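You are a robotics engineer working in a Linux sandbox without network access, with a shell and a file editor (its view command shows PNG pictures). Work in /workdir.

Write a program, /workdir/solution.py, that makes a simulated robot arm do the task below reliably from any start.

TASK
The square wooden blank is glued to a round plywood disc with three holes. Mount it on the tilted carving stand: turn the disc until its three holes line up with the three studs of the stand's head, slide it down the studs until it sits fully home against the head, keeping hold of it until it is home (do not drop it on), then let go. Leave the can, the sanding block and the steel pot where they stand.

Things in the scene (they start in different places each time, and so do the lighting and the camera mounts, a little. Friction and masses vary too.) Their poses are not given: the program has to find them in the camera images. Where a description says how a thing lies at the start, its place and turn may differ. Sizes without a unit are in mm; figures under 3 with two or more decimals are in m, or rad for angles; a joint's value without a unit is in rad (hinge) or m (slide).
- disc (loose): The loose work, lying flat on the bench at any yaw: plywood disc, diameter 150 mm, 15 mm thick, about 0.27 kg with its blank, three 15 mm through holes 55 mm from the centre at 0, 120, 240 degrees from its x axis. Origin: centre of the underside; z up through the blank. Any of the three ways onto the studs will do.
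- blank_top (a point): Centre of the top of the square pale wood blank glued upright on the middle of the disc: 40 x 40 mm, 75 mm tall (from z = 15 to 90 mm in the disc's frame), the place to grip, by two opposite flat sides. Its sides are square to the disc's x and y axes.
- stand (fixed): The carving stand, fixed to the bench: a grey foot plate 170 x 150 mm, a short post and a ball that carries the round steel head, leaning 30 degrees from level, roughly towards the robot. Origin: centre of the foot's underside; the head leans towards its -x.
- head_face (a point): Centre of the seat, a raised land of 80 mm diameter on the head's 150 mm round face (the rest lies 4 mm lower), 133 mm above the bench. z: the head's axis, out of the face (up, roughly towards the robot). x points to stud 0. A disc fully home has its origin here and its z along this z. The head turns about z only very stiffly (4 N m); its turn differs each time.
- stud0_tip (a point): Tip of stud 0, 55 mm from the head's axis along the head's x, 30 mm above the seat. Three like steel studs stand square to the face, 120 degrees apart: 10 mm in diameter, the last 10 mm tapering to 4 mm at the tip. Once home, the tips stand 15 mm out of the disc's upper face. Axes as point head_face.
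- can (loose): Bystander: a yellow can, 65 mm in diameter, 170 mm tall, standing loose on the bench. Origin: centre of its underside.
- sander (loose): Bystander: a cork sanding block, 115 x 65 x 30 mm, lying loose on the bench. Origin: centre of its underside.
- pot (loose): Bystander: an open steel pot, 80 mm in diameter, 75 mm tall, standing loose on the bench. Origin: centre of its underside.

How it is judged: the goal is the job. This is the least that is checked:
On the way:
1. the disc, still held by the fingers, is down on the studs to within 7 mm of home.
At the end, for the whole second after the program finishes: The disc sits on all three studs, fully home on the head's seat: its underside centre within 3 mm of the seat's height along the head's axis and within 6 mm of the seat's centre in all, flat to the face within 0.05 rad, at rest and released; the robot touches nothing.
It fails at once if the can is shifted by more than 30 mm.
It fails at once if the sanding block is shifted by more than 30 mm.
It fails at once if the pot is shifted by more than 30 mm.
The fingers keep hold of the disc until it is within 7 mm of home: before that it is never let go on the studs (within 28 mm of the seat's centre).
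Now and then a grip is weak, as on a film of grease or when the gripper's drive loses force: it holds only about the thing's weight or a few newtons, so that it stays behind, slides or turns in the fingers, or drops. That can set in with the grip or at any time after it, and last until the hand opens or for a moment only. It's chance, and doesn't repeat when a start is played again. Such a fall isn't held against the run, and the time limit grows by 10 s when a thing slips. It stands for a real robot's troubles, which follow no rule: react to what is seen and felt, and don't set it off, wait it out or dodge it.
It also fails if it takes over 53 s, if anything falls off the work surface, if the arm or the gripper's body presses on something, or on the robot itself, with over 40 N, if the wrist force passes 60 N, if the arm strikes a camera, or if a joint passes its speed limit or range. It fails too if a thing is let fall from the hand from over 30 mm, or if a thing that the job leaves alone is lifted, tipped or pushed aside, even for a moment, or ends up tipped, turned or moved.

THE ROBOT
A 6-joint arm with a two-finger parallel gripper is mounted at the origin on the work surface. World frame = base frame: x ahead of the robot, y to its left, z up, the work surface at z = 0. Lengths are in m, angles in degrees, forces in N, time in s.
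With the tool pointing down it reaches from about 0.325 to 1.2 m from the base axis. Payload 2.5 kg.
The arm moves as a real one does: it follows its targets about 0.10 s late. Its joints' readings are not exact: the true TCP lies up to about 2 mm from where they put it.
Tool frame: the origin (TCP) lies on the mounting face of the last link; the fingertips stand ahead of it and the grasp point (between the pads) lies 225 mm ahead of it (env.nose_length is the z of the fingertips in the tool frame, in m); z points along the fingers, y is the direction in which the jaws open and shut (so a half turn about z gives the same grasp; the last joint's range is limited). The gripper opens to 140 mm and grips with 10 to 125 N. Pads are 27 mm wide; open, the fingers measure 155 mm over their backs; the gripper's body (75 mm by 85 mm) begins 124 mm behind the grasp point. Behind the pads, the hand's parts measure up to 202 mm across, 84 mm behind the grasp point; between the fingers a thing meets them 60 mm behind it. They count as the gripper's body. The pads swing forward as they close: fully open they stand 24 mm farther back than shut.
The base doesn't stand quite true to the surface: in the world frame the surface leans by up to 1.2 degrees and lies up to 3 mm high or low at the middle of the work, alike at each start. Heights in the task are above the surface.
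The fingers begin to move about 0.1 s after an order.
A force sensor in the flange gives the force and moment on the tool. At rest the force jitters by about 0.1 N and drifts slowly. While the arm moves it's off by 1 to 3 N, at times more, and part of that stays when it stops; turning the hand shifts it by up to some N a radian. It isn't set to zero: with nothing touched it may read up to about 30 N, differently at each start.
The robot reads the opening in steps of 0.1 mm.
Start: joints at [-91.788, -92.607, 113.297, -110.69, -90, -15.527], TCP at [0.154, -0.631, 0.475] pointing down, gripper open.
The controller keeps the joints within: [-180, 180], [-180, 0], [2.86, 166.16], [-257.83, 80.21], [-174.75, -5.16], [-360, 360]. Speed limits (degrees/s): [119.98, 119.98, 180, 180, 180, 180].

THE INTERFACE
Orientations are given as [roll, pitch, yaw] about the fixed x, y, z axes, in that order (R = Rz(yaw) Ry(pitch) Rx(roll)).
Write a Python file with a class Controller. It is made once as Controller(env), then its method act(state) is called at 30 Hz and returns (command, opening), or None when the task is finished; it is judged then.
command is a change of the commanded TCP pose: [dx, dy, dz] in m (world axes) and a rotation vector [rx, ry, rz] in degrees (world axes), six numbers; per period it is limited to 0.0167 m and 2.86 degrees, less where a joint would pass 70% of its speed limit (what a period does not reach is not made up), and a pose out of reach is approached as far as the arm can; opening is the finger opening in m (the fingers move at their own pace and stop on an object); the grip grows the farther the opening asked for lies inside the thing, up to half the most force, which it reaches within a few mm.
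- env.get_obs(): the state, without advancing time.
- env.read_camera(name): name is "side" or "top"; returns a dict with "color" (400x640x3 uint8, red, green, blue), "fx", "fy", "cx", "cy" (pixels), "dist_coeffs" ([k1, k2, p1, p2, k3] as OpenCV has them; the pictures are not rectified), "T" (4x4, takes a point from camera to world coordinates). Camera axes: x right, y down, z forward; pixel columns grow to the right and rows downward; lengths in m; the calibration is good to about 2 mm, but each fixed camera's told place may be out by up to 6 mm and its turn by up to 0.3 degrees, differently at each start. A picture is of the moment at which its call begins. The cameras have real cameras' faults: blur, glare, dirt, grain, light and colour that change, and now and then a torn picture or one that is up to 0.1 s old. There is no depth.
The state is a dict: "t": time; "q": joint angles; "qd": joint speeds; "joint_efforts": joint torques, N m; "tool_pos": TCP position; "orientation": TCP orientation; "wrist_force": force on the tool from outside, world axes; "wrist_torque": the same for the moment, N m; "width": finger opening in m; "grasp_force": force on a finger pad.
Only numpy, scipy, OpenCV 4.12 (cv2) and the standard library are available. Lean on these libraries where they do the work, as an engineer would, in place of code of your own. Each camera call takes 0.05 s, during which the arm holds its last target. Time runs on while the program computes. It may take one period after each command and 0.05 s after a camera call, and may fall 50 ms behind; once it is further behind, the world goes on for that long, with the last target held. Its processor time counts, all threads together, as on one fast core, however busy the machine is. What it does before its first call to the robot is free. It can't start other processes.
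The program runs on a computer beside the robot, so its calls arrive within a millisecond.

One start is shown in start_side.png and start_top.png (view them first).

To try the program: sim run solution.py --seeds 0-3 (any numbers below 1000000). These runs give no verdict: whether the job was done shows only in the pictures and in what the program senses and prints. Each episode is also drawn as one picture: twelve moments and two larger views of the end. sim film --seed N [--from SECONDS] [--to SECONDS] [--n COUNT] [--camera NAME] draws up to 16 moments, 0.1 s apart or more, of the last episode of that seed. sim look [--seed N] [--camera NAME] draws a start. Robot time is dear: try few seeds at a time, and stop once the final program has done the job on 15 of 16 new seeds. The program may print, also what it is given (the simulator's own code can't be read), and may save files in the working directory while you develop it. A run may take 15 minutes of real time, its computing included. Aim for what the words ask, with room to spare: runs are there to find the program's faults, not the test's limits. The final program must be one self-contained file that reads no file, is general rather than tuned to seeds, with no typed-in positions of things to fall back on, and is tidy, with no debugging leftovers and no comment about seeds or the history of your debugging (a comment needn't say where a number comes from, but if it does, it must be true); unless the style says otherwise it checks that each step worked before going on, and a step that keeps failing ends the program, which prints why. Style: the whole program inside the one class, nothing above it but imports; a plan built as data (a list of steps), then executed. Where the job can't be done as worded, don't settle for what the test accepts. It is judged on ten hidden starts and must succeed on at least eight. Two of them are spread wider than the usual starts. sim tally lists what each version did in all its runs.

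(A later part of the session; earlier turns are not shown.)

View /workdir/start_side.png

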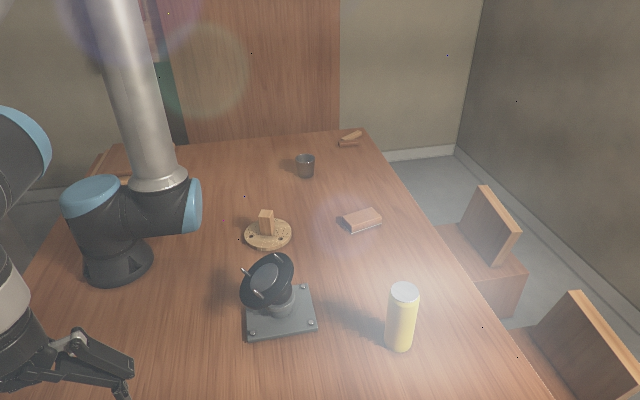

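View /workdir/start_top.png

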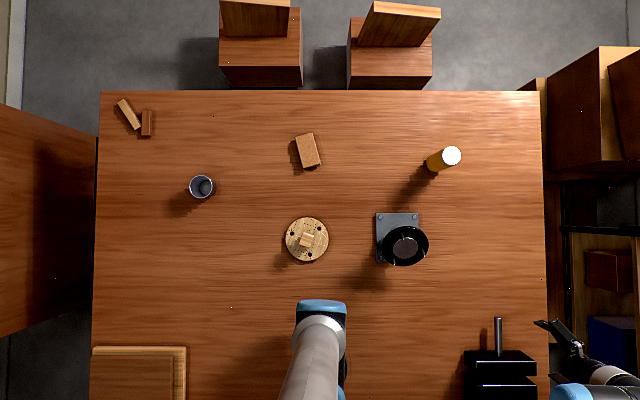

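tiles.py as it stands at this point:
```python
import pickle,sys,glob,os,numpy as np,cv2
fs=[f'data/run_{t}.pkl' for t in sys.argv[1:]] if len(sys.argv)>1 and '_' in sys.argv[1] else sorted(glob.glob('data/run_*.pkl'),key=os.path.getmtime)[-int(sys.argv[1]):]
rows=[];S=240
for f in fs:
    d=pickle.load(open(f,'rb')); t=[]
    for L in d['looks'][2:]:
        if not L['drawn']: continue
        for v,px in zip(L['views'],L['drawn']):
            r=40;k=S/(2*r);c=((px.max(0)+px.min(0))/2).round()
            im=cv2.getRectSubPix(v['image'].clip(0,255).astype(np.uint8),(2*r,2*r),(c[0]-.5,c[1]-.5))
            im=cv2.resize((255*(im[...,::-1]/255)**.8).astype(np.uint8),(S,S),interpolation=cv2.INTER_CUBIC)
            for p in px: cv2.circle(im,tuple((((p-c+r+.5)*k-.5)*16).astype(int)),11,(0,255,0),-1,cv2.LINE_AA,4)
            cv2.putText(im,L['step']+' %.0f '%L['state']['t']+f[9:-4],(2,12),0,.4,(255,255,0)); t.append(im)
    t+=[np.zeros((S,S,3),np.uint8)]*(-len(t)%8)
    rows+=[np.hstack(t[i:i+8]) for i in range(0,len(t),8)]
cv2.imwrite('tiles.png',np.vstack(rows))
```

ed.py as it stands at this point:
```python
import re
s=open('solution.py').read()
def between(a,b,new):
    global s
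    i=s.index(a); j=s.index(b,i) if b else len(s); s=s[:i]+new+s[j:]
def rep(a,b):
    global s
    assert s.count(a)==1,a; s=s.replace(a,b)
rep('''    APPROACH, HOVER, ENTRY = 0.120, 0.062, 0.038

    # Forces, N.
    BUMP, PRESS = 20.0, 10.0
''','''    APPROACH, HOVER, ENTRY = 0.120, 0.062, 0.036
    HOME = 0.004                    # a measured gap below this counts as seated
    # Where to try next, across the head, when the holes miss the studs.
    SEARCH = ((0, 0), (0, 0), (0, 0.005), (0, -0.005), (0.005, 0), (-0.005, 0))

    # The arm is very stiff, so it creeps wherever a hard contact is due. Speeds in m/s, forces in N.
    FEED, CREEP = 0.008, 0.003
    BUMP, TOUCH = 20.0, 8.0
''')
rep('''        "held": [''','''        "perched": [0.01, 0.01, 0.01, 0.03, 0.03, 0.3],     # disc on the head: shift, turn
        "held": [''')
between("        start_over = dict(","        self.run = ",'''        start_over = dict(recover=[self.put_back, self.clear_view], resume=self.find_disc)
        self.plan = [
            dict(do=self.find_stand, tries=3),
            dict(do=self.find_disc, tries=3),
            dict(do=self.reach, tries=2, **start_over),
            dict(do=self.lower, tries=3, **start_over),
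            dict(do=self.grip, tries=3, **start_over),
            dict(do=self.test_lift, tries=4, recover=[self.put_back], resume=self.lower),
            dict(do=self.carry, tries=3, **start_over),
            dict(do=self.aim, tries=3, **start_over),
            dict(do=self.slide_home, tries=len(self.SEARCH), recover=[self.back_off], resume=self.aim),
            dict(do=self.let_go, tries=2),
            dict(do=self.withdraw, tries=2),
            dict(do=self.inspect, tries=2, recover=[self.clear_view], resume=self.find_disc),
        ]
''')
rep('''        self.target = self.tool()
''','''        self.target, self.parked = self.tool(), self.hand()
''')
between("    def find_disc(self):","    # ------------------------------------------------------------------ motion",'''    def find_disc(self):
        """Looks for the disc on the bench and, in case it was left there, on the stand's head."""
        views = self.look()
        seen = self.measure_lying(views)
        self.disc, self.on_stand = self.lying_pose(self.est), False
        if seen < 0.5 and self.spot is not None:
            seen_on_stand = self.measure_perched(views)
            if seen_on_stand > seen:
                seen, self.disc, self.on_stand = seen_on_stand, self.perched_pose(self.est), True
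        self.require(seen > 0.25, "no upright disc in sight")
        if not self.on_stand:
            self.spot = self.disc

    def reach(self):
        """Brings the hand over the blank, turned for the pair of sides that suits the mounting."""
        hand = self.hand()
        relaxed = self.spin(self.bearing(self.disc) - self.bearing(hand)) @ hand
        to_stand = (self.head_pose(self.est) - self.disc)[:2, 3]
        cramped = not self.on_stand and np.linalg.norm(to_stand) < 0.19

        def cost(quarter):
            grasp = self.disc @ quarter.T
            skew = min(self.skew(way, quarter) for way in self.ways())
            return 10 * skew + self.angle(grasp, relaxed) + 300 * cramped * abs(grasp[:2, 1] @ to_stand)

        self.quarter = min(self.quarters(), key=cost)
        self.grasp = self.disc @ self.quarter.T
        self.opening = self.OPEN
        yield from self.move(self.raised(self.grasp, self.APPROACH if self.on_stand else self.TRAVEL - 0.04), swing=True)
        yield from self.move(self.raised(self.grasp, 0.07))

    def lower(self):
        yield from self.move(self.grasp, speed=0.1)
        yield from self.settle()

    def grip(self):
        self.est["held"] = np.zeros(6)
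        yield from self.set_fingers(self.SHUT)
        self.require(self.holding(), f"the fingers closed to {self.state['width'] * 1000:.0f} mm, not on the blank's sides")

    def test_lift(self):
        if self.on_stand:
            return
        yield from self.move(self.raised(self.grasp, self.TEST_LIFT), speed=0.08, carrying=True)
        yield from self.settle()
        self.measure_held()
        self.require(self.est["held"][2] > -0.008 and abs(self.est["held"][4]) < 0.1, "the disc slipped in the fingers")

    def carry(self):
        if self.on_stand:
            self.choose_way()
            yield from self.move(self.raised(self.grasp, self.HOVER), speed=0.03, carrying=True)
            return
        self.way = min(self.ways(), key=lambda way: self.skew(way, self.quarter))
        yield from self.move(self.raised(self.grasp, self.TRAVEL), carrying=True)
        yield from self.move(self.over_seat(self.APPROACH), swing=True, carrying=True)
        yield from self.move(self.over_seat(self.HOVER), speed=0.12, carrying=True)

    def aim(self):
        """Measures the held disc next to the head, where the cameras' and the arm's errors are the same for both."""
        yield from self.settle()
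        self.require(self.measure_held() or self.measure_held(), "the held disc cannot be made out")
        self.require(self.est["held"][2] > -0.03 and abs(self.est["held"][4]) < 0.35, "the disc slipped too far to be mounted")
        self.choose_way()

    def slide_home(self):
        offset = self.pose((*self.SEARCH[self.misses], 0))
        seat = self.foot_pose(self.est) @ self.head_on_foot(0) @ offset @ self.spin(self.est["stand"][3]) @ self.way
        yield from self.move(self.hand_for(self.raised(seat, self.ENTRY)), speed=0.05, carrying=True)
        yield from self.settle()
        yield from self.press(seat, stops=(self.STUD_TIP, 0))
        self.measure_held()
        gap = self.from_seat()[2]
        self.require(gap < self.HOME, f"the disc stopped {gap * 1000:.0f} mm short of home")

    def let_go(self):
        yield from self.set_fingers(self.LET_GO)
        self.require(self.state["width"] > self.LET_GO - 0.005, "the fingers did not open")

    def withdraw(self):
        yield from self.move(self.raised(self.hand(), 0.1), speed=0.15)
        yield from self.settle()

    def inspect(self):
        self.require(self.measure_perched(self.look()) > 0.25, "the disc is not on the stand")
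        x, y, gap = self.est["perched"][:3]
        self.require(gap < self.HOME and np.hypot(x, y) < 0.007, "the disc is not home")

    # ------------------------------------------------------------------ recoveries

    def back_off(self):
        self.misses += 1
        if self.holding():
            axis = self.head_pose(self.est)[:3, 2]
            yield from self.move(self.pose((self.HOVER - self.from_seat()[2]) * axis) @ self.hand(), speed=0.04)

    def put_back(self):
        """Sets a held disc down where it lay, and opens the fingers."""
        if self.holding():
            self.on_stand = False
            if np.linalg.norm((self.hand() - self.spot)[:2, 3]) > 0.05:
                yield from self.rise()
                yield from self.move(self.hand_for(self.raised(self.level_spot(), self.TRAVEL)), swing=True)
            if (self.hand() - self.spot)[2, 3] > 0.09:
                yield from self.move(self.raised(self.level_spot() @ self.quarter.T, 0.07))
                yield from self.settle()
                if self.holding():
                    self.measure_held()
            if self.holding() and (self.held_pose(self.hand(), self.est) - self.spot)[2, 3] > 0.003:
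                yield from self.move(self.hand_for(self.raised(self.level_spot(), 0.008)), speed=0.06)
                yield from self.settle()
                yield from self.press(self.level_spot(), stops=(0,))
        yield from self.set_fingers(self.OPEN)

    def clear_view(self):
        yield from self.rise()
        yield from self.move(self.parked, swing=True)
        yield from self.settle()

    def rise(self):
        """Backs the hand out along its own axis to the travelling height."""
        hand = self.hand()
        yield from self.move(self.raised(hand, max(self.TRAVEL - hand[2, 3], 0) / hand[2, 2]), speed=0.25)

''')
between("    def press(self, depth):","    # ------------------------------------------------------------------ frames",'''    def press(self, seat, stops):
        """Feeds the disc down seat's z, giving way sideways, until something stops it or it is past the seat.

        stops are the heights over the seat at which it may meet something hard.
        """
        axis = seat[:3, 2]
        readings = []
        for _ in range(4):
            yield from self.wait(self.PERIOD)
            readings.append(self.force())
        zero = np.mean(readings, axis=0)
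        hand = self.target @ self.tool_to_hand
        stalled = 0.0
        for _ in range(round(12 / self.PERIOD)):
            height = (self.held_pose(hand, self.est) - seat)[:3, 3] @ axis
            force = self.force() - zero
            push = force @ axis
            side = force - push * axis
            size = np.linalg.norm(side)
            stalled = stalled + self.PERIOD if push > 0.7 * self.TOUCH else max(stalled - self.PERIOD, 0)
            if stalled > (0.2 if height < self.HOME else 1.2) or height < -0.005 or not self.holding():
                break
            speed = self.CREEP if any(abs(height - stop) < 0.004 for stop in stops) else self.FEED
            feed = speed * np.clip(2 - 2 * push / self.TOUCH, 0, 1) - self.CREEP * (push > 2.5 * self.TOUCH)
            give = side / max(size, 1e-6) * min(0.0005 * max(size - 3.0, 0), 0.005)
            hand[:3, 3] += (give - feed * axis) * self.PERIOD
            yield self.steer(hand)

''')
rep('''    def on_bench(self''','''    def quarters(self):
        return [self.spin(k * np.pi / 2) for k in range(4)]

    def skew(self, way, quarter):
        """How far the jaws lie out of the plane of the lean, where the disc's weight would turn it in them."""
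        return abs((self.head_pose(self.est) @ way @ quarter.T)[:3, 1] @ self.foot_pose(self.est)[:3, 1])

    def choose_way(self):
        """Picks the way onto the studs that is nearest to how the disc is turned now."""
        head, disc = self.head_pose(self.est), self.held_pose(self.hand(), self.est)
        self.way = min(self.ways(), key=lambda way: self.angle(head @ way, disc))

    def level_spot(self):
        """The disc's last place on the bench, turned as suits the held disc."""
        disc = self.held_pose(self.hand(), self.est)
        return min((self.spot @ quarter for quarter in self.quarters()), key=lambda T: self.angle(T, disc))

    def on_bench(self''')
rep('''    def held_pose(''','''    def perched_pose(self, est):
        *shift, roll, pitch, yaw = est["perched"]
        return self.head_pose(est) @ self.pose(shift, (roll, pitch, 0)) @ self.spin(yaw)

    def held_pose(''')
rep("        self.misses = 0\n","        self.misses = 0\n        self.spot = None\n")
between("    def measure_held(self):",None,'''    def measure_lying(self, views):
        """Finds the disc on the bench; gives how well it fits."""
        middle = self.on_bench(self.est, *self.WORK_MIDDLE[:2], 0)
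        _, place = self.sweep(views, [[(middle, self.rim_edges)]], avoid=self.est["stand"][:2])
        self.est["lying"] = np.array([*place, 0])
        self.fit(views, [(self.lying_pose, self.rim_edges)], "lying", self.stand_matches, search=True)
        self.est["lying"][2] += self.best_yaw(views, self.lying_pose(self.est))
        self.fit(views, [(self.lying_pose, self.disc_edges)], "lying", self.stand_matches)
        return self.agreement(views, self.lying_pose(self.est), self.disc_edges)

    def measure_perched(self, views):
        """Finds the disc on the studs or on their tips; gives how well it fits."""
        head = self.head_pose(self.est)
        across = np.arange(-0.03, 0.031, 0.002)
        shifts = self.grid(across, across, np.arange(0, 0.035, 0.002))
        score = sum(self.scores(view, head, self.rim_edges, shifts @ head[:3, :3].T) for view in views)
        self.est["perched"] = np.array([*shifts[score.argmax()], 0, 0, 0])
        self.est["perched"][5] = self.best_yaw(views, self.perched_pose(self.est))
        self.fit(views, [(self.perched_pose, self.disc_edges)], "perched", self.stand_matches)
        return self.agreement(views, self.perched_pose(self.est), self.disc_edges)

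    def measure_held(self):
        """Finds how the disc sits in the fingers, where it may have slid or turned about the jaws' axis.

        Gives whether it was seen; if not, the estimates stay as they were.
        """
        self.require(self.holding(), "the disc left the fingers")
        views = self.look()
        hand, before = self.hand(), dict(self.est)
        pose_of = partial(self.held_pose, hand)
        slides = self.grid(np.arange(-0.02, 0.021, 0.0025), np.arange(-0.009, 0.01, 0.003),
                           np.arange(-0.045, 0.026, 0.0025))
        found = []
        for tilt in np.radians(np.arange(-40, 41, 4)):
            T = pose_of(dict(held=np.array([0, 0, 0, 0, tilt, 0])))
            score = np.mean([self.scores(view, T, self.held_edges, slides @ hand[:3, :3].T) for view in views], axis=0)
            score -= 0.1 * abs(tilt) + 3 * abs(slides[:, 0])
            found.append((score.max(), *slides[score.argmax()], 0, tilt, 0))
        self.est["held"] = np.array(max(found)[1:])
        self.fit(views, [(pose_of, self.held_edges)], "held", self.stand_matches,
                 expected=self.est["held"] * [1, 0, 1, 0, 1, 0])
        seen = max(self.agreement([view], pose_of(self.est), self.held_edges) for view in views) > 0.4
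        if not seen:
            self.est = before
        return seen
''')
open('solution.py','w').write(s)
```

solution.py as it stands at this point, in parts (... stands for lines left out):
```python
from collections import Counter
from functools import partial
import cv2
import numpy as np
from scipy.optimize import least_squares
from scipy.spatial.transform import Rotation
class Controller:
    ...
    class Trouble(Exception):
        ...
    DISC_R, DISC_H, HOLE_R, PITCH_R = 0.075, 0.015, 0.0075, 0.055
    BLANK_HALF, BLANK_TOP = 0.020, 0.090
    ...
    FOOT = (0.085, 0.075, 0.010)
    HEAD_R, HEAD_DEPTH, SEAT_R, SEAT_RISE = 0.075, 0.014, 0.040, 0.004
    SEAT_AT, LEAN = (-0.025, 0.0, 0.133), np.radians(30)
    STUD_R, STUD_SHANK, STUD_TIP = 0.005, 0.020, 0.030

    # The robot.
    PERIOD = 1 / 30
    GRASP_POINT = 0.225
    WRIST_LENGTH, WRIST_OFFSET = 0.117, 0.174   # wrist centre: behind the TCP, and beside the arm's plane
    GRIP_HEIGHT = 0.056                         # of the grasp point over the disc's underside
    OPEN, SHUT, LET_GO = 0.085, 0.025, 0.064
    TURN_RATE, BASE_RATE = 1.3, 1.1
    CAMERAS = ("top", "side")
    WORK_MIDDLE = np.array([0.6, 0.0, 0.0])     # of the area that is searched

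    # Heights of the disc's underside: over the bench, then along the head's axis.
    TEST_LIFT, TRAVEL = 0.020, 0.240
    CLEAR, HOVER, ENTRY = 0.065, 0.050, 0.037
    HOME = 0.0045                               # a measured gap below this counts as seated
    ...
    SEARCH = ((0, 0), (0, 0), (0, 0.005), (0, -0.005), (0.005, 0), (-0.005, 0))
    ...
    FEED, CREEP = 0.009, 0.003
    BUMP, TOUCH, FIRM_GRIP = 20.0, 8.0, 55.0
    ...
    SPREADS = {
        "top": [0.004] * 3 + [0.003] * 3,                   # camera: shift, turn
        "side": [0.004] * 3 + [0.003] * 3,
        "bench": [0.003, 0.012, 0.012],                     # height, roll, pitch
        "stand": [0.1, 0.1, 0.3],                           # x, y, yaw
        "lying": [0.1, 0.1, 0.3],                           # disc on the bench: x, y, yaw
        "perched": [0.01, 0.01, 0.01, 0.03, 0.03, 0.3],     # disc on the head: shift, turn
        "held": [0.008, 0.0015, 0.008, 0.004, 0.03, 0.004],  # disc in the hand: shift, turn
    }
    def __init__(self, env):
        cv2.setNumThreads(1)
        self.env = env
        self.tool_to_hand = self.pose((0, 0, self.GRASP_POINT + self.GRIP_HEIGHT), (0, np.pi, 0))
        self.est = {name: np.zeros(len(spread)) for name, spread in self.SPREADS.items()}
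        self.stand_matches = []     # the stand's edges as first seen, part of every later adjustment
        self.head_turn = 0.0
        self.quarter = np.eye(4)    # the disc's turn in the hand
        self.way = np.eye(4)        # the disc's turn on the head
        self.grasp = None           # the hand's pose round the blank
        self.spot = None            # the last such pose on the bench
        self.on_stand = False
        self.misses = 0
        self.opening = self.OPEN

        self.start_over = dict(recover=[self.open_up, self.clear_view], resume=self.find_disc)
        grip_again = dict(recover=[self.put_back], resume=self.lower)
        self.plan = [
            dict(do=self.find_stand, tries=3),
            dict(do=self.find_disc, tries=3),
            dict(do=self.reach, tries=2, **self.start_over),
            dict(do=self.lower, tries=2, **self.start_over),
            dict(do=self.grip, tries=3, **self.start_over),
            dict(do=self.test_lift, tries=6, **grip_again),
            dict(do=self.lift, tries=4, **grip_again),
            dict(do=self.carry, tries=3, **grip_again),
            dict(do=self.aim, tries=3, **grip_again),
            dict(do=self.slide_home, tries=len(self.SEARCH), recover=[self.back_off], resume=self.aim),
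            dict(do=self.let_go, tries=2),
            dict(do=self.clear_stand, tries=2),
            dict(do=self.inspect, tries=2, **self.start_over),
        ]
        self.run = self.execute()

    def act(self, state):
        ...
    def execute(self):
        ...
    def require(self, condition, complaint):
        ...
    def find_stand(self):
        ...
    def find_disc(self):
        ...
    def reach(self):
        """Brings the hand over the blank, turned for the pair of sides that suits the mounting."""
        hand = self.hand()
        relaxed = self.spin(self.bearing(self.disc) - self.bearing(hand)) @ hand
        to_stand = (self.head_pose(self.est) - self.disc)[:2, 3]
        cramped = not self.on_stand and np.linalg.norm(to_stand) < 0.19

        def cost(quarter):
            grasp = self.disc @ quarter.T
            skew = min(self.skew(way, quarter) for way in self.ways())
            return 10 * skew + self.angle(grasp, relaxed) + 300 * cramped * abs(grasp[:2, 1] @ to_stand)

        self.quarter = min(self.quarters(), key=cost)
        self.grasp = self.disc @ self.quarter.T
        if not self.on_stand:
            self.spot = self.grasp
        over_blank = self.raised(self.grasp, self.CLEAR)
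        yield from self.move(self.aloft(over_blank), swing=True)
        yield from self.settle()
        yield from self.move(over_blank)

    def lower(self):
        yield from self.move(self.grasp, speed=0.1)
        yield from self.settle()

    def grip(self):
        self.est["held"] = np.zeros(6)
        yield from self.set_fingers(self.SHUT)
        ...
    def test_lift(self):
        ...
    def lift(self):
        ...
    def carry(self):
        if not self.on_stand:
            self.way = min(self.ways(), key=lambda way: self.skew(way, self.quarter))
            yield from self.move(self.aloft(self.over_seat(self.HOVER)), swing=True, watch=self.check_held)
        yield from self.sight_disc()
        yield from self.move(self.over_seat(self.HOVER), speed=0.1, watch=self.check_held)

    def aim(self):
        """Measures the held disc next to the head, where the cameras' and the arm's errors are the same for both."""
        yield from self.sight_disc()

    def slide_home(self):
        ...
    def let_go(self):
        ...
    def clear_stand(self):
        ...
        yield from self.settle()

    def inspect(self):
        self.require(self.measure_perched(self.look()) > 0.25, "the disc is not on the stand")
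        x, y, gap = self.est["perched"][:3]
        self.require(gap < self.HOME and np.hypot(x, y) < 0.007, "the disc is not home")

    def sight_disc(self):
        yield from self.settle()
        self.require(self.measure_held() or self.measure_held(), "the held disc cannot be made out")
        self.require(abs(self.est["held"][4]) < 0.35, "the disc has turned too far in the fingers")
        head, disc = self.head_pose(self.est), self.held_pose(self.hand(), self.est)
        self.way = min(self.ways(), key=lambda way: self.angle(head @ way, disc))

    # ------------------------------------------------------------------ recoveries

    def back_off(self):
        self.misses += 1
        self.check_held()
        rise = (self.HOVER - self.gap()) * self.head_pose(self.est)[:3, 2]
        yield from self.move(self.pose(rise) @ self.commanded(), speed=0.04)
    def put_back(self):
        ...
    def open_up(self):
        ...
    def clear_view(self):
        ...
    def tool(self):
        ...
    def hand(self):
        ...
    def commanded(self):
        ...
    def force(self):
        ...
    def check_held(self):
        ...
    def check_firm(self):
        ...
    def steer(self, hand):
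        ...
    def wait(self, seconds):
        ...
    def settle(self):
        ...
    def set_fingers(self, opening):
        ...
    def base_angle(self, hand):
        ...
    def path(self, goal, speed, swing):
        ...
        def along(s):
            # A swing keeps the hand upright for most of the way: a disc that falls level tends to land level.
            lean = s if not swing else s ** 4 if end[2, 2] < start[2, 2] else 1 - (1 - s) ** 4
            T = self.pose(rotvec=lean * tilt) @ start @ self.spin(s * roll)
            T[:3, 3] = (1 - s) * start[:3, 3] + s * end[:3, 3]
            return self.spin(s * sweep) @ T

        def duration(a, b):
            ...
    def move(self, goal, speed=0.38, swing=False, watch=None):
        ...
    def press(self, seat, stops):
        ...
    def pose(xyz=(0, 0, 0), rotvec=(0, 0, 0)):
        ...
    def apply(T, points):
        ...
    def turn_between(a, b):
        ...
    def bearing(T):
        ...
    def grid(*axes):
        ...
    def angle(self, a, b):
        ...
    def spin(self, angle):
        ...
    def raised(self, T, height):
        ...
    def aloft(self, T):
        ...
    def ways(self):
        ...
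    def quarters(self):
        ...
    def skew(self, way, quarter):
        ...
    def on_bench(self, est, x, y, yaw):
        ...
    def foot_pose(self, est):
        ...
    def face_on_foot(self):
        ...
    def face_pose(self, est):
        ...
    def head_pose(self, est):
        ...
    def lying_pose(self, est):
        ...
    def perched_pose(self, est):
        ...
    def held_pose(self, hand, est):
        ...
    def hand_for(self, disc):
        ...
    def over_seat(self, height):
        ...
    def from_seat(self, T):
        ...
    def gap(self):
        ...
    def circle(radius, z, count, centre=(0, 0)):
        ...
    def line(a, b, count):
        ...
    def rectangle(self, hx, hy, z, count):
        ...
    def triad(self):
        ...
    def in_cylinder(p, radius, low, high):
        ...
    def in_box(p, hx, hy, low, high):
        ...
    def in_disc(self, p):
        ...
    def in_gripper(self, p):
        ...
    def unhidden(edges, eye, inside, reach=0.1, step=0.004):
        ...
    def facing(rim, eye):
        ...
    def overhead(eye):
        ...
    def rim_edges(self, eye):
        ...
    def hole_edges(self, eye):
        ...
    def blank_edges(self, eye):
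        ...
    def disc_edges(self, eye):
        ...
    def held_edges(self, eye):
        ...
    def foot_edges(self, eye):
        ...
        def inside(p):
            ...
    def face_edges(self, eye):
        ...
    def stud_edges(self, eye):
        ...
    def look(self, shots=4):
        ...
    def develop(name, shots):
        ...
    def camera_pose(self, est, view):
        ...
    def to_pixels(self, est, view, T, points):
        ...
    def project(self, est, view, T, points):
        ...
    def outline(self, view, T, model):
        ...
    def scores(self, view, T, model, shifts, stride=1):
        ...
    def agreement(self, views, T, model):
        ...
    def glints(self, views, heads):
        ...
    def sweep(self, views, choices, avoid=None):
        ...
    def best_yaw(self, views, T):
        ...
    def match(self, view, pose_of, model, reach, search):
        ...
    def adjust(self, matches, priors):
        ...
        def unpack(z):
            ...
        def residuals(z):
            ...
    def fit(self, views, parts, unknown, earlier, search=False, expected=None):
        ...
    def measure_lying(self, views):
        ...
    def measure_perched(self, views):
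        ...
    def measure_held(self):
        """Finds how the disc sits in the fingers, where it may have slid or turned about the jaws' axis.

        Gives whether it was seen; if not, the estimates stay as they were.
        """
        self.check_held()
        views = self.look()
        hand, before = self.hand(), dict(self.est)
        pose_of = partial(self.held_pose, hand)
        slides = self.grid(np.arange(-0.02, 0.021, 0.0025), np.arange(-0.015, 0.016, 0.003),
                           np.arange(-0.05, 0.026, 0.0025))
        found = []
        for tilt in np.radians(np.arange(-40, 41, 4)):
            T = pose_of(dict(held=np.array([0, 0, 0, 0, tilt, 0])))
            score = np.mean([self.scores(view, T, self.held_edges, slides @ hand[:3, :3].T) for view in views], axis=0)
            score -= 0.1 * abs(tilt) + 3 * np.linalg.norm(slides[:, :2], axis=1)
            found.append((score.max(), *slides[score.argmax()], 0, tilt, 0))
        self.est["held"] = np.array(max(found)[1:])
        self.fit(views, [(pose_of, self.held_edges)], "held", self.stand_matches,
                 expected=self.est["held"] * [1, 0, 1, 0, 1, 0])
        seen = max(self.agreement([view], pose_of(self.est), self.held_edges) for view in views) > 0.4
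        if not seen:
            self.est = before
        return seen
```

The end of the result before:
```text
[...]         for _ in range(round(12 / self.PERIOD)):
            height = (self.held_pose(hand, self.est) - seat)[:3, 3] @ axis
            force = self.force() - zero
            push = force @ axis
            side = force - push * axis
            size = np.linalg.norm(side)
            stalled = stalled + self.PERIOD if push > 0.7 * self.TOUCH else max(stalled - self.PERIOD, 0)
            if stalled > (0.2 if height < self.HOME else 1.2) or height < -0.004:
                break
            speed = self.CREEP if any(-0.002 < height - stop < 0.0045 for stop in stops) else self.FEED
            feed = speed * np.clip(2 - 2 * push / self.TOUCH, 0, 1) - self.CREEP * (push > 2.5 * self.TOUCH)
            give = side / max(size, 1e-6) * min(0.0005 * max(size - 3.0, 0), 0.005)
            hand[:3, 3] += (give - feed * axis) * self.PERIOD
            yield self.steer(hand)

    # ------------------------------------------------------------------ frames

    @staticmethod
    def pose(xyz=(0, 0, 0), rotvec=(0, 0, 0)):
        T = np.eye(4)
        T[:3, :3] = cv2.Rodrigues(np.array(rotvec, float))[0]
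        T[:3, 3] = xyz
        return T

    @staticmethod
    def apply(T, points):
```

```bash
cd /workdir; cat > ed4.py <<'E'
exec(open('ed.py').read().split("rep('''    APPROACH")[0])
between("    def sight_disc","    # ------------------------------------------------------------------ recov","")
rep('''        yield from self.sight_disc()
        yield from self.move(self.over_seat''','''        yield from self.aim()
        yield from self.move(self.over_seat''')
rep('''        yield from self.sight_disc()
''','''        yield from self.settle()
        self.require(self.measure_held() or self.measure_held(), "the held disc cannot be made out")
        self.require(abs(self.est["held"][4]) < 0.35, "the disc has turned too far in the fingers")
        head, disc = self.head_pose(self.est), self.held_pose(self.hand(), self.est)
        self.way = min(self.ways(), key=lambda way: self.angle(head @ way, disc))
''')
rep('''            score -= 0.1 * abs(tilt) + 3 * np.linalg.norm(slides[:, :2], axis=1)
''','''            # A slip since the last look is believed only if it fits clearly better than none.
            slipped = (abs(slides[:, 2] - before["held"][2]) > 0.008) | (abs(tilt - before["held"][4]) > 0.06)
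            score -= 0.07 * slipped + 0.1 * abs(tilt) + 3 * np.linalg.norm(slides[:, :2], axis=1)
''')
rep('''        self.grasp = None  ''','''        self.disc = None            # where the disc was found
        self.grasp = None  ''')
rep("        self.env = env\n","        self.env = env\n        self.state = self.target = self.parked = None\n")
rep("    TURN_RATE, BASE_RATE = 1.3, 1.1\n","    TURN_RATE, BASE_RATE = 1.3, 1.1             # rad/s, of the hand and of the first joint\n")
rep('''            lean = s if not swing else s ** 4 if end[2, 2] < start[2, 2] else 1 - (1 - s) ** 4
''','''            lean = s
            if swing:
                lean = s ** 4 if end[2, 2] < start[2, 2] else 1 - (1 - s) ** 4
''')
open('solution.py','w').write(s)
E
python3 ed4.py; cat solution.py devtail.py > dev.py; for s in 103 123; do sim run dev.py --seeds $s | grep -E 'seed|peaks|fit|disc|s,'; done; python3 tiles.py 2; sed -n '430,$p' solution.py
```

View /workdir/tiles.png

```text
seed 103: ran (27.91 s, 2.21 s of it while the program computed)
  peaks (forces smoothed over 0.04 s; joint_speed as a share of its limit): {'wrist_N': 13.55, 'joint_speed': 0.67}
         fit stand [ 440.5 -189.2] [14.4] [0.81, 0.82, 0.7, 0.77]
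         fit lying [430.8  41.2] [235.5] [0.78, 0.3]
     find_disc   1.1-1.7 w140.0 gf0 
         fit held [-0.7 -0.9 -0.6] [-0.  -0.5 -0. ] [0.88, 0.34]
         fit held [-20.   -0.2   0.3] [ 0.  -0.2 -0. ] [0.71, 0.73]
         fit held [-20.6  -0.3  -0.5] [-0.  -0.1 -0. ] [0.67, 0.72]
         fit held [-20.6  -0.4  -0.7] [ 0.   0.1 -0. ] [0.73, 0.71]
         fit perched [0.7 2.8 0.9] [  0.8  -0.9 241.5] [0.57, 0.68]
    The disc is home and released.
seed 103 drawn, picture: /workdir/pics/film_69_103.png
seed 123: ran (27.72 s, 2.28 s of it while the program computed)
  peaks (forces smoothed over 0.04 s; joint_speed as a share of its limit): {'wrist_N': 11.02, 'joint_speed': 0.56}
         fit stand [513.9 -47.8] [-12.6] [0.74, 0.68, 0.73, 0.66]
         fit lying [547.7 174.8] [76.3] [0.77, 0.25]
     find_disc   1.1-1.8 w140.0 gf0 
         fit held [-0.2 -0.5  1. ] [-0.  -0.4 -0. ] [0.74, 0.24]
         fit held [-2.4  0.4  0.2] [ 0.  -0.2  0. ] [0.67, 0.58]
         fit held [-2.9  0.4 -0.4] [-0.  -0.1  0. ] [0.69, 0.57]
         fit held [-2.6  0.4 -0.3] [-0.  0.  0.] [0.67, 0.52]
         fit perched [-1.7  1.6  1.6] [  0.7   0.4 121. ] [0.49, 0.51]
    The disc is home and released.
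seed 123 drawn, picture: /workdir/pics/film_70_123.png
    @staticmethod
    def apply(T, points):
        return points @ T[:3, :3].T + T[:3, 3]

    @staticmethod
    def turn_between(a, b):
        return Rotation.from_matrix(b[:3, :3] @ a[:3, :3].T).as_rotvec()

    @staticmethod
    def bearing(T):
        return np.arctan2(T[1, 3], T[0, 3])

    @staticmethod
    def grid(*axes):
        return np.stack(np.meshgrid(*axes, indexing="ij"), -1).reshape(-1, len(axes))

    def angle(self, a, b):
        return np.linalg.norm(self.turn_between(a, b))

    def spin(self, angle):
        return self.pose(rotvec=(0, 0, angle))

    def raised(self, T, height):
        return T @ self.pose((0, 0, height))

    def aloft(self, T):
        return self.pose((0, 0, max(self.TRAVEL - T[2, 3], 0))) @ T

    def ways(self):
        return [self.spin(k * 2 * np.pi / 3) for k in range(3)]

    def quarters(self):
        return [self.spin(k * np.pi / 2) for k in range(4)]

    def skew(self, way, quarter):
        """How far the jaws lie out of the plane of the lean, where the disc's weight would turn it in them."""
        return abs((self.head_pose(self.est) @ way @ quarter.T)[:3, 1] @ self.foot_pose(self.est)[:3, 1])

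    def on_bench(self, est, x, y, yaw):
        height, roll, pitch = est["bench"]
        bench = self.pose(self.WORK_MIDDLE + [0, 0, height], (roll, pitch, 0))
        return bench @ self.pose([x, y, 0] - self.WORK_MIDDLE, (0, 0, yaw))

    def foot_pose(self, est):
        return self.on_bench(est, *est["stand"][:3])

    def face_on_foot(self):
        return self.pose(self.SEAT_AT, (0, -self.LEAN, 0))

    def face_pose(self, est):
        return self.foot_pose(est) @ self.face_on_foot()

    def head_pose(self, est):
        return self.face_pose(est) @ self.spin(self.head_turn)

    def lying_pose(self, est):
        return self.on_bench(est, *est["lying"])

    def perched_pose(self, est):
        *shift, roll, pitch, yaw = est["perched"]
        return self.head_pose(est) @ self.pose(shift, (roll, pitch, 0)) @ self.spin(yaw)

    def held_pose(self, hand, est):
        """The disc in the hand; it shifts and turns about the grasp point."""
        at_pads = self.raised(hand, self.GRIP_HEIGHT) @ self.pose(est["held"][:3], est["held"][3:])
        return self.raised(at_pads, -self.GRIP_HEIGHT) @ self.quarter

    def hand_for(self, disc):
        """The hand pose that puts the held disc at this pose."""
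        return disc @ np.linalg.inv(self.held_pose(np.eye(4), self.est))

    def over_seat(self, height):
        return self.hand_for(self.raised(self.head_pose(self.est) @ self.way, height))

    def from_seat(self, T):
        """T's origin in the head's frame."""
        return (np.linalg.inv(self.head_pose(self.est)) @ T)[:3, 3]

    def gap(self):
        """The held disc's height over the seat."""
        return self.from_seat(self.held_pose(self.hand(), self.est))[2]

    # ------------------------------------------------------------------ edge models
    # A model takes the camera's place in the thing's frame and gives the edges that can be seen from
    # there, as rows of [point, tangent].

    @staticmethod
    def circle(radius, z, count, centre=(0, 0)):
        a = (np.arange(count) + 0.5) * 2 * np.pi / count
        c, s, o = np.cos(a), np.sin(a), np.zeros(count)
        return np.c_[centre[0] + radius * c, centre[1] + radius * s, o + z, -s, c, o]

    @staticmethod
    def line(a, b, count):
        a, b = np.array(a, float), np.array(b, float)
        points = a + np.outer((np.arange(count) + 1) / (count + 1), b - a)
        return np.c_[points, np.tile((b - a) / np.linalg.norm(b - a), (count, 1))]

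    def rectangle(self, hx, hy, z, count):
        corners = [(hx, hy, z), (-hx, hy, z), (-hx, -hy, z), (hx, -hy, z)]
        return np.vstack([self.line(corners[i - 1], corners[i], count) for i in range(4)])

    def triad(self):
        return [self.PITCH_R * way[:2, 0] for way in self.ways()]

    @staticmethod
    def in_cylinder(p, radius, low, high):
        return (p[..., 0] ** 2 + p[..., 1] ** 2 < radius ** 2) & (p[..., 2] > low) & (p[..., 2] < high)

    @staticmethod
    def in_box(p, hx, hy, low, high):
        return (abs(p[..., 0]) < hx) & (abs(p[..., 1]) < hy) & (p[..., 2] > low) & (p[..., 2] < high)

    def in_disc(self, p):
        half = self.BLANK_HALF - 0.0003
        return (self.in_cylinder(p, self.DISC_R - 0.0003, 0, self.DISC_H)
                | self.in_box(p, half, half, 0, self.BLANK_TOP))

    def in_gripper(self, p):
        return (self.in_box(p, 0.016, 0.045, 0.033, 0.11) | self.in_box(p, 0.022, 0.075, 0.10, 0.19)
                | self.in_cylinder(p, 0.052, 0.18, 0.45))

    @staticmethod
    def unhidden(edges, eye, inside, reach=0.1, step=0.004):
        """The edges whose line of sight does not pass through a solid."""
        ray = eye - edges[:, :3]
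        ray /= np.linalg.norm(ray, axis=1, keepdims=True)
        steps = np.arange(0.003, reach, step)
        return edges[~inside(edges[:, None, :3] + steps[:, None] * ray[:, None]).any(axis=1)]

    @staticmethod
    def facing(rim, eye):
        """How squarely a cylinder's wall faces the eye at each point of its rim (a cosine)."""
        return rim[:, :2] @ eye[:2] / np.linalg.norm(rim[0, :2]) / np.linalg.norm(eye)

    @staticmethod
    def overhead(eye):
        return eye[2] > 0.87 * np.linalg.norm(eye)

    def rim_edges(self, eye):
        upper, lower = (self.circle(self.DISC_R, z, 72) for z in (self.DISC_H, 0))
        facing = self.facing(lower, eye)
        edges = np.vstack([upper[(facing < 0.05) | (facing > 0.4)], lower[facing > 0.05]])
        return self.unhidden(edges, eye, self.in_disc, 0.2)

    def hole_edges(self, eye):
        edges = np.vstack([self.circle(self.HOLE_R, self.DISC_H, 10, centre) for centre in self.triad()])
        return self.unhidden(edges, eye, self.in_disc)

    def blank_edges(self, eye):
        h, low, high = self.BLANK_HALF, self.DISC_H, self.BLANK_TOP
        edges = [self.rectangle(h, h, z, 5) for z in (low, high)]
        if not self.overhead(eye):
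            edges += [self.line((x, y, low), (x, y, high), 8) for x in (-h, h) for y in (-h, h)]
        return self.unhidden(np.vstack(edges), eye, self.in_disc)

    def disc_edges(self, eye):
        return np.vstack([self.rim_edges(eye), self.hole_edges(eye), self.blank_edges(eye)])

    def held_edges(self, eye):
        edges = np.vstack([self.rim_edges(eye), self.hole_edges(eye)])
        return self.unhidden(edges, eye, lambda p: self.in_gripper(self.apply(self.quarter, p)), 0.45, 0.01)

    def foot_edges(self, eye):
        hx, hy, top = self.FOOT
        to_head = np.linalg.inv(self.face_on_foot())

        def inside(p):
            return (self.in_cylinder(self.apply(to_head, p), self.HEAD_R + 0.004, -self.HEAD_DEPTH, 0)
                    | self.in_cylinder(p, 0.038, 0, 0.11) | self.in_box(p, hx - 0.0003, hy - 0.0003, 0, top))

        edges = [self.rectangle(hx, hy, z, 16) for z in ((top,) if self.overhead(eye) else (top, 0))]
        return self.unhidden(np.vstack(edges), eye, inside, 0.3)

    def face_edges(self, eye):
        upper, lower = (self.circle(self.HEAD_R, -z, 60) for z in (self.SEAT_RISE, self.HEAD_DEPTH))
        facing = self.facing(lower, eye)
        return np.vstack([upper[facing < 0], lower[facing >= 0], self.circle(self.SEAT_R, 0, 40)])

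    def stud_edges(self, eye):
        across = np.cross(eye, [0, 0, 1])
        across *= self.STUD_R / np.linalg.norm(across)
        edges = []
        for x, y in self.triad():
            for side in (across, -across):
                shoulder = side + [x, y, self.STUD_SHANK]
                edges.append(self.line(side + [x, y, -self.SEAT_RISE], shoulder, 5))
                edges.append(self.line(shoulder, 0.4 * side + [x, y, self.STUD_TIP], 2))
        return np.vstack(edges)

    # ------------------------------------------------------------------ vision

    def look(self, shots=4):
        views = [self.develop(name, [self.env.read_camera(name) for _ in range(shots)]) for name in self.CAMERAS]
        self.state = self.env.get_obs()
        return views

    @staticmethod
    def develop(name, shots):
        """Merges pictures by a trimmed mean, rectifies the result and takes its colour edges."""
        stack = np.array([shot["color"] for shot in shots])
        image = (stack.sum(0, dtype=np.float32) - stack.min(0) - stack.max(0)) / np.float32(len(stack) - 2)
        shot = shots[0]
        K = np.array([[shot["fx"], 0, shot["cx"]], [0, shot["fy"], shot["cy"]], [0, 0, 1]])
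        maps = cv2.initUndistortRectifyMap(K, np.array(shot["dist_coeffs"], float), None, K,
                                           image.shape[1::-1], cv2.CV_32FC1)
        image = cv2.remap(image, *maps, cv2.INTER_CUBIC, borderMode=cv2.BORDER_REPLICATE)
        smooth = cv2.GaussianBlur(image, (0, 0), 0.6)
        gx, gy = (cv2.Scharr(smooth, cv2.CV_32F, *order, scale=1 / 32) for order in ((1, 0), (0, 1)))
        xx, yy, xy = (cv2.transform(a * b, np.ones((1, 3), np.float32)) for a, b in ((gx, gx), (gy, gy), (gx, gy)))
        clutter = cv2.GaussianBlur(np.sqrt(xx + yy), (0, 0), 5) ** 2 + 2
        # The field holds each edge's direction as a doubled angle, scaled by how well it stands out.
        field = cv2.merge([xx - yy, 2 * xy]) / (xx + yy + clutter)[..., None]
        return dict(name=name, K=K, T=np.array(shot["T"]), image=image, tensor=cv2.merge([xx, yy, xy]),
                    clutter=clutter, field=field)

    def camera_pose(self, est, view):
        error = est[view["name"]]
        return view["T"] @ self.pose(error[:3], error[3:])

    def to_pixels(self, est, view, T, points):
        """Homogeneous pixel coordinates of points given in the frame T."""
        return self.apply(np.linalg.inv(self.camera_pose(est, view)) @ T, points) @ view["K"].T

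    def project(self, est, view, T, points):
        h = self.to_pixels(est, view, T, points)
        return h[:, :2] / h[:, 2:]

    def outline(self, view, T, model):
        """A model's visible points, their pixels and the edges' normals in the picture."""
        edges = model((np.linalg.inv(T) @ self.camera_pose(self.est, view))[:3, 3])
        pixels = self.project(self.est, view, T, edges[:, :3])
        along = self.project(self.est, view, T, edges[:, :3] + 1e-4 * edges[:, 3:]) - pixels
        along /= np.linalg.norm(along, axis=1, keepdims=True)
        return edges[:, :3], pixels, along[:, ::-1] * [1, -1]

    def scores(self, view, T, model, shifts, stride=1):
        """How well the picture's edges agree with the model at T (-1 to 1), for each shift in world axes."""
        points, _, n = (a[::stride] for a in self.outline(view, T, model))
        if len(points) < 5:
            return np.zeros(len(shifts))
        doubled = np.c_[n[:, 0] ** 2 - n[:, 1] ** 2, 2 * n[:, 0] * n[:, 1]].astype(np.float32)
        at = self.to_pixels(self.est, view, T, points).astype(np.float32)
        moves = (shifts @ self.camera_pose(self.est, view)[:3, :3] @ view["K"].T).astype(np.float32)
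        u, v, w = (moves[:, i, None] + at[:, i] for i in range(3))
        found = cv2.remap(view["field"], u / w, v / w, cv2.INTER_LINEAR)
        return found.reshape(len(shifts), -1) @ doubled.ravel() / len(points)

    def agreement(self, views, T, model):
        return np.mean([self.scores(view, T, model, np.zeros((1, 3)))[0] for view in views])

    def glints(self, views, heads):
        """How clearly bright specks show at the studs' tips (0 to 1), for each pose of the head."""
        tips = np.array([[x, y, self.STUD_TIP - 0.0015] for x, y in self.triad()])
        strengths = []
        for view in views:
            grey = cv2.GaussianBlur(view["image"].mean(axis=2), (0, 0), 0.6)
            specks = np.maximum(grey - cv2.medianBlur(grey, 5), 0)
            pixels = np.array([self.project(self.est, view, head, tips) for head in heads], np.float32)
            found = cv2.remap(specks, pixels, None, cv2.INTER_LINEAR)
            strengths.append((found / (found + 25)).mean(axis=1))
        return np.mean(strengths, axis=0)

    def sweep(self, views, choices, avoid=None):
        """Slides each choice of (pose, model) parts over the bench; gives the best one and its place."""
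        xs, ys = np.arange(-0.3, 0.4, 0.006), np.arange(-0.6, 0.6, 0.006)
        shifts = self.grid(xs, ys, [0])
        places = (shifts + self.WORK_MIDDLE)[:, :2]
        totals = np.zeros((len(choices), len(shifts)))
        for total, parts in zip(totals, choices):
            for view in views:
                score = sum(self.scores(view, T, model, shifts, len(parts)) for T, model in parts)
                # The cameras may disagree by a few cells.
                nearby = cv2.dilate(score.reshape(len(xs), len(ys)), np.ones((5, 5))).ravel()
                total += score + 3 * nearby
        if avoid is not None:
            totals[:, np.linalg.norm(places - avoid, axis=1) < 0.12] = 0
        choice, cell = np.unravel_index(totals.argmax(), totals.shape)
        return choice, places[cell]

    def best_yaw(self, views, T):
        """The turn about T's z at which both the holes and the blank fit."""
        yaws = np.radians(np.arange(0, 360, 3))
        holes = [self.agreement(views, T @ self.spin(yaw), self.hole_edges) for yaw in yaws[:len(yaws) // 3]]
        blank = [self.agreement(views, T @ self.spin(yaw), self.blank_edges) for yaw in yaws[:len(yaws) // 4]]
        return yaws[np.argmax(np.tile(holes, 3) + np.tile(blank, 4))]

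    def match(self, view, pose_of, model, reach, search):
        """Pairs each model point with the clearest edge within reach (pixels) along its normal."""
        T = pose_of(self.est)
        if search:
            shifts = self.grid(*[np.arange(-0.02, 0.021, 0.002)] * 2, [0])
            T = self.pose(shifts[self.scores(view, T, model, shifts).argmax()]) @ T
        points, pixels, n = self.outline(view, T, model)
        if not len(points):
            return None
        offsets = np.arange(-reach - 0.2, reach + 0.3, 0.2)
        probes = (pixels[:, None] + offsets[:, None] * n[:, None]).astype(np.float32)
        xx, yy, xy = cv2.split(cv2.remap(view["tensor"], probes, None, cv2.INTER_CUBIC))
        clutter = cv2.remap(view["clutter"], probes, None, cv2.INTER_LINEAR, borderMode=cv2.BORDER_REPLICATE)
        across = xx * n[:, :1] ** 2 + yy * n[:, 1:] ** 2 + 2 * xy * n[:, :1] * n[:, 1:]
        clarity = ((2 * across - xx - yy) / (abs(xx + yy) + clutter))[:, 1:-1]
        peak = (across[:, 1:-1] >= across[:, :-2]) & (across[:, 1:-1] > across[:, 2:])
        merit = peak * clarity * np.exp(-0.5 * (offsets[1:-1] / reach) ** 2)
        rows = np.flatnonzero(merit.max(axis=1) > 0.15)
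        best = merit[rows].argmax(axis=1)
        return dict(view=view, pose_of=pose_of, points=points[rows], normals=n[rows],
                    pixels=probes[rows, best + 1], weights=np.sqrt(clarity[rows, best]))

    def adjust(self, matches, priors):
        """Robust least squares of all matched edges over the unknowns named in priors (name: mean)."""
        names = list(priors)
        cuts = np.cumsum([len(priors[name]) for name in names])[:-1]
        mean, spread, start = (np.concatenate([table[name] for name in names])
                               for table in (priors, self.SPREADS, self.est))

        def unpack(z):
            return {**self.est, **dict(zip(names, np.split(mean + z * spread, cuts)))}

        def residuals(z):
            est, rows = unpack(z), [z]
            for m in matches:
                miss = self.project(est, m["view"], m["pose_of"](est), m["points"]) - m["pixels"]
                miss = (miss * m["normals"]).sum(axis=1)
                rows.append(m["weights"] * miss / (1 + (miss / 0.7) ** 2) ** 0.25)
            return np.concatenate(rows)

        z0 = (start - mean) / spread
        step = least_squares(lambda dz: residuals(z0 + dz), np.zeros(len(z0)), method="trf", max_nfev=4, ftol=1e-3).x
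        self.est = unpack(z0 + step)

    def fit(self, views, parts, unknown, earlier, search=False, expected=None):
        """Refines one unknown, along with the stand, the bench and the cameras; gives the matched edges."""
        priors = {name: np.zeros(len(self.SPREADS[name])) for name in (*self.CAMERAS, "bench")}
        priors["stand"] = self.est["stand"].copy()
        priors[unknown] = self.est[unknown].copy() if expected is None else expected
        for turn, reach in enumerate((2.4, 1.8, 1.4) if search else (1.6, 1.2)):
            matches = [self.match(view, pose_of, model, reach, search and turn == 0)
                       for view in views for pose_of, model in parts]
            matches = [m for m in matches if m]
            self.adjust(earlier + matches, priors)
        return matches

    def measure_lying(self, views):
        """Finds the disc on the bench; gives how well it fits."""
        middle = self.on_bench(self.est, *self.WORK_MIDDLE[:2], 0)
        _, place = self.sweep(views, [[(middle, self.rim_edges)]], avoid=self.est["stand"][:2])
        self.est["lying"] = np.array([*place, 0])
        self.fit(views, [(self.lying_pose, self.rim_edges)], "lying", self.stand_matches, search=True)
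        self.est["lying"][2] += self.best_yaw(views, self.lying_pose(self.est))
        self.fit(views, [(self.lying_pose, self.disc_edges)], "lying", self.stand_matches)
        return self.agreement(views, self.lying_pose(self.est), self.disc_edges)

    def measure_perched(self, views):
        """Finds the disc on the studs or on their tips; gives how well it fits."""
        head = self.head_pose(self.est)
        across = np.arange(-0.03, 0.031, 0.002)
        shifts = self.grid(across, across, np.arange(0, 0.035, 0.002))
        score = sum(self.scores(view, head, self.rim_edges, shifts @ head[:3, :3].T) for view in views)
        self.est["perched"] = np.array([*shifts[score.argmax()], 0, 0, 0])
        self.est["perched"][5] = self.best_yaw(views, self.perched_pose(self.est))
        self.fit(views, [(self.perched_pose, self.disc_edges)], "perched", self.stand_matches)
        return self.agreement(views, self.perched_pose(self.est), self.disc_edges)

    def measure_held(self):
        """Finds how the disc sits in the fingers, where it may have slid or turned about the jaws' axis.

        Gives whether it was seen; if not, the estimates stay as they were.
        """
        self.check_held()
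        views = self.look()
        hand, before = self.hand(), dict(self.est)
        pose_of = partial(self.held_pose, hand)
        slides = self.grid(np.arange(-0.02, 0.021, 0.0025), np.arange(-0.015, 0.016, 0.003),
                           np.arange(-0.05, 0.026, 0.0025))
        found = []
        for tilt in np.radians(np.arange(-40, 41, 4)):
            T = pose_of(dict(held=np.array([0, 0, 0, 0, tilt, 0])))
            score = np.mean([self.scores(view, T, self.held_edges, slides @ hand[:3, :3].T) for view in views], axis=0)
            # A slip since the last look is believed only if it fits clearly better than none.
            slipped = (abs(slides[:, 2] - before["held"][2]) > 0.008) | (abs(tilt - before["held"][4]) > 0.06)
            score -= 0.07 * slipped + 0.1 * abs(tilt) + 3 * np.linalg.norm(slides[:, :2], axis=1)
            found.append((score.max(), *slides[score.argmax()], 0, tilt, 0))
        self.est["held"] = np.array(max(found)[1:])
        self.fit(views, [(pose_of, self.held_edges)], "held", self.stand_matches,
                 expected=self.est["held"] * [1, 0, 1, 0, 1, 0])
        seen = max(self.agreement([view], pose_of(self.est), self.held_edges) for view in views) > 0.4
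        if not seen:
            self.est = before
        return seen
```

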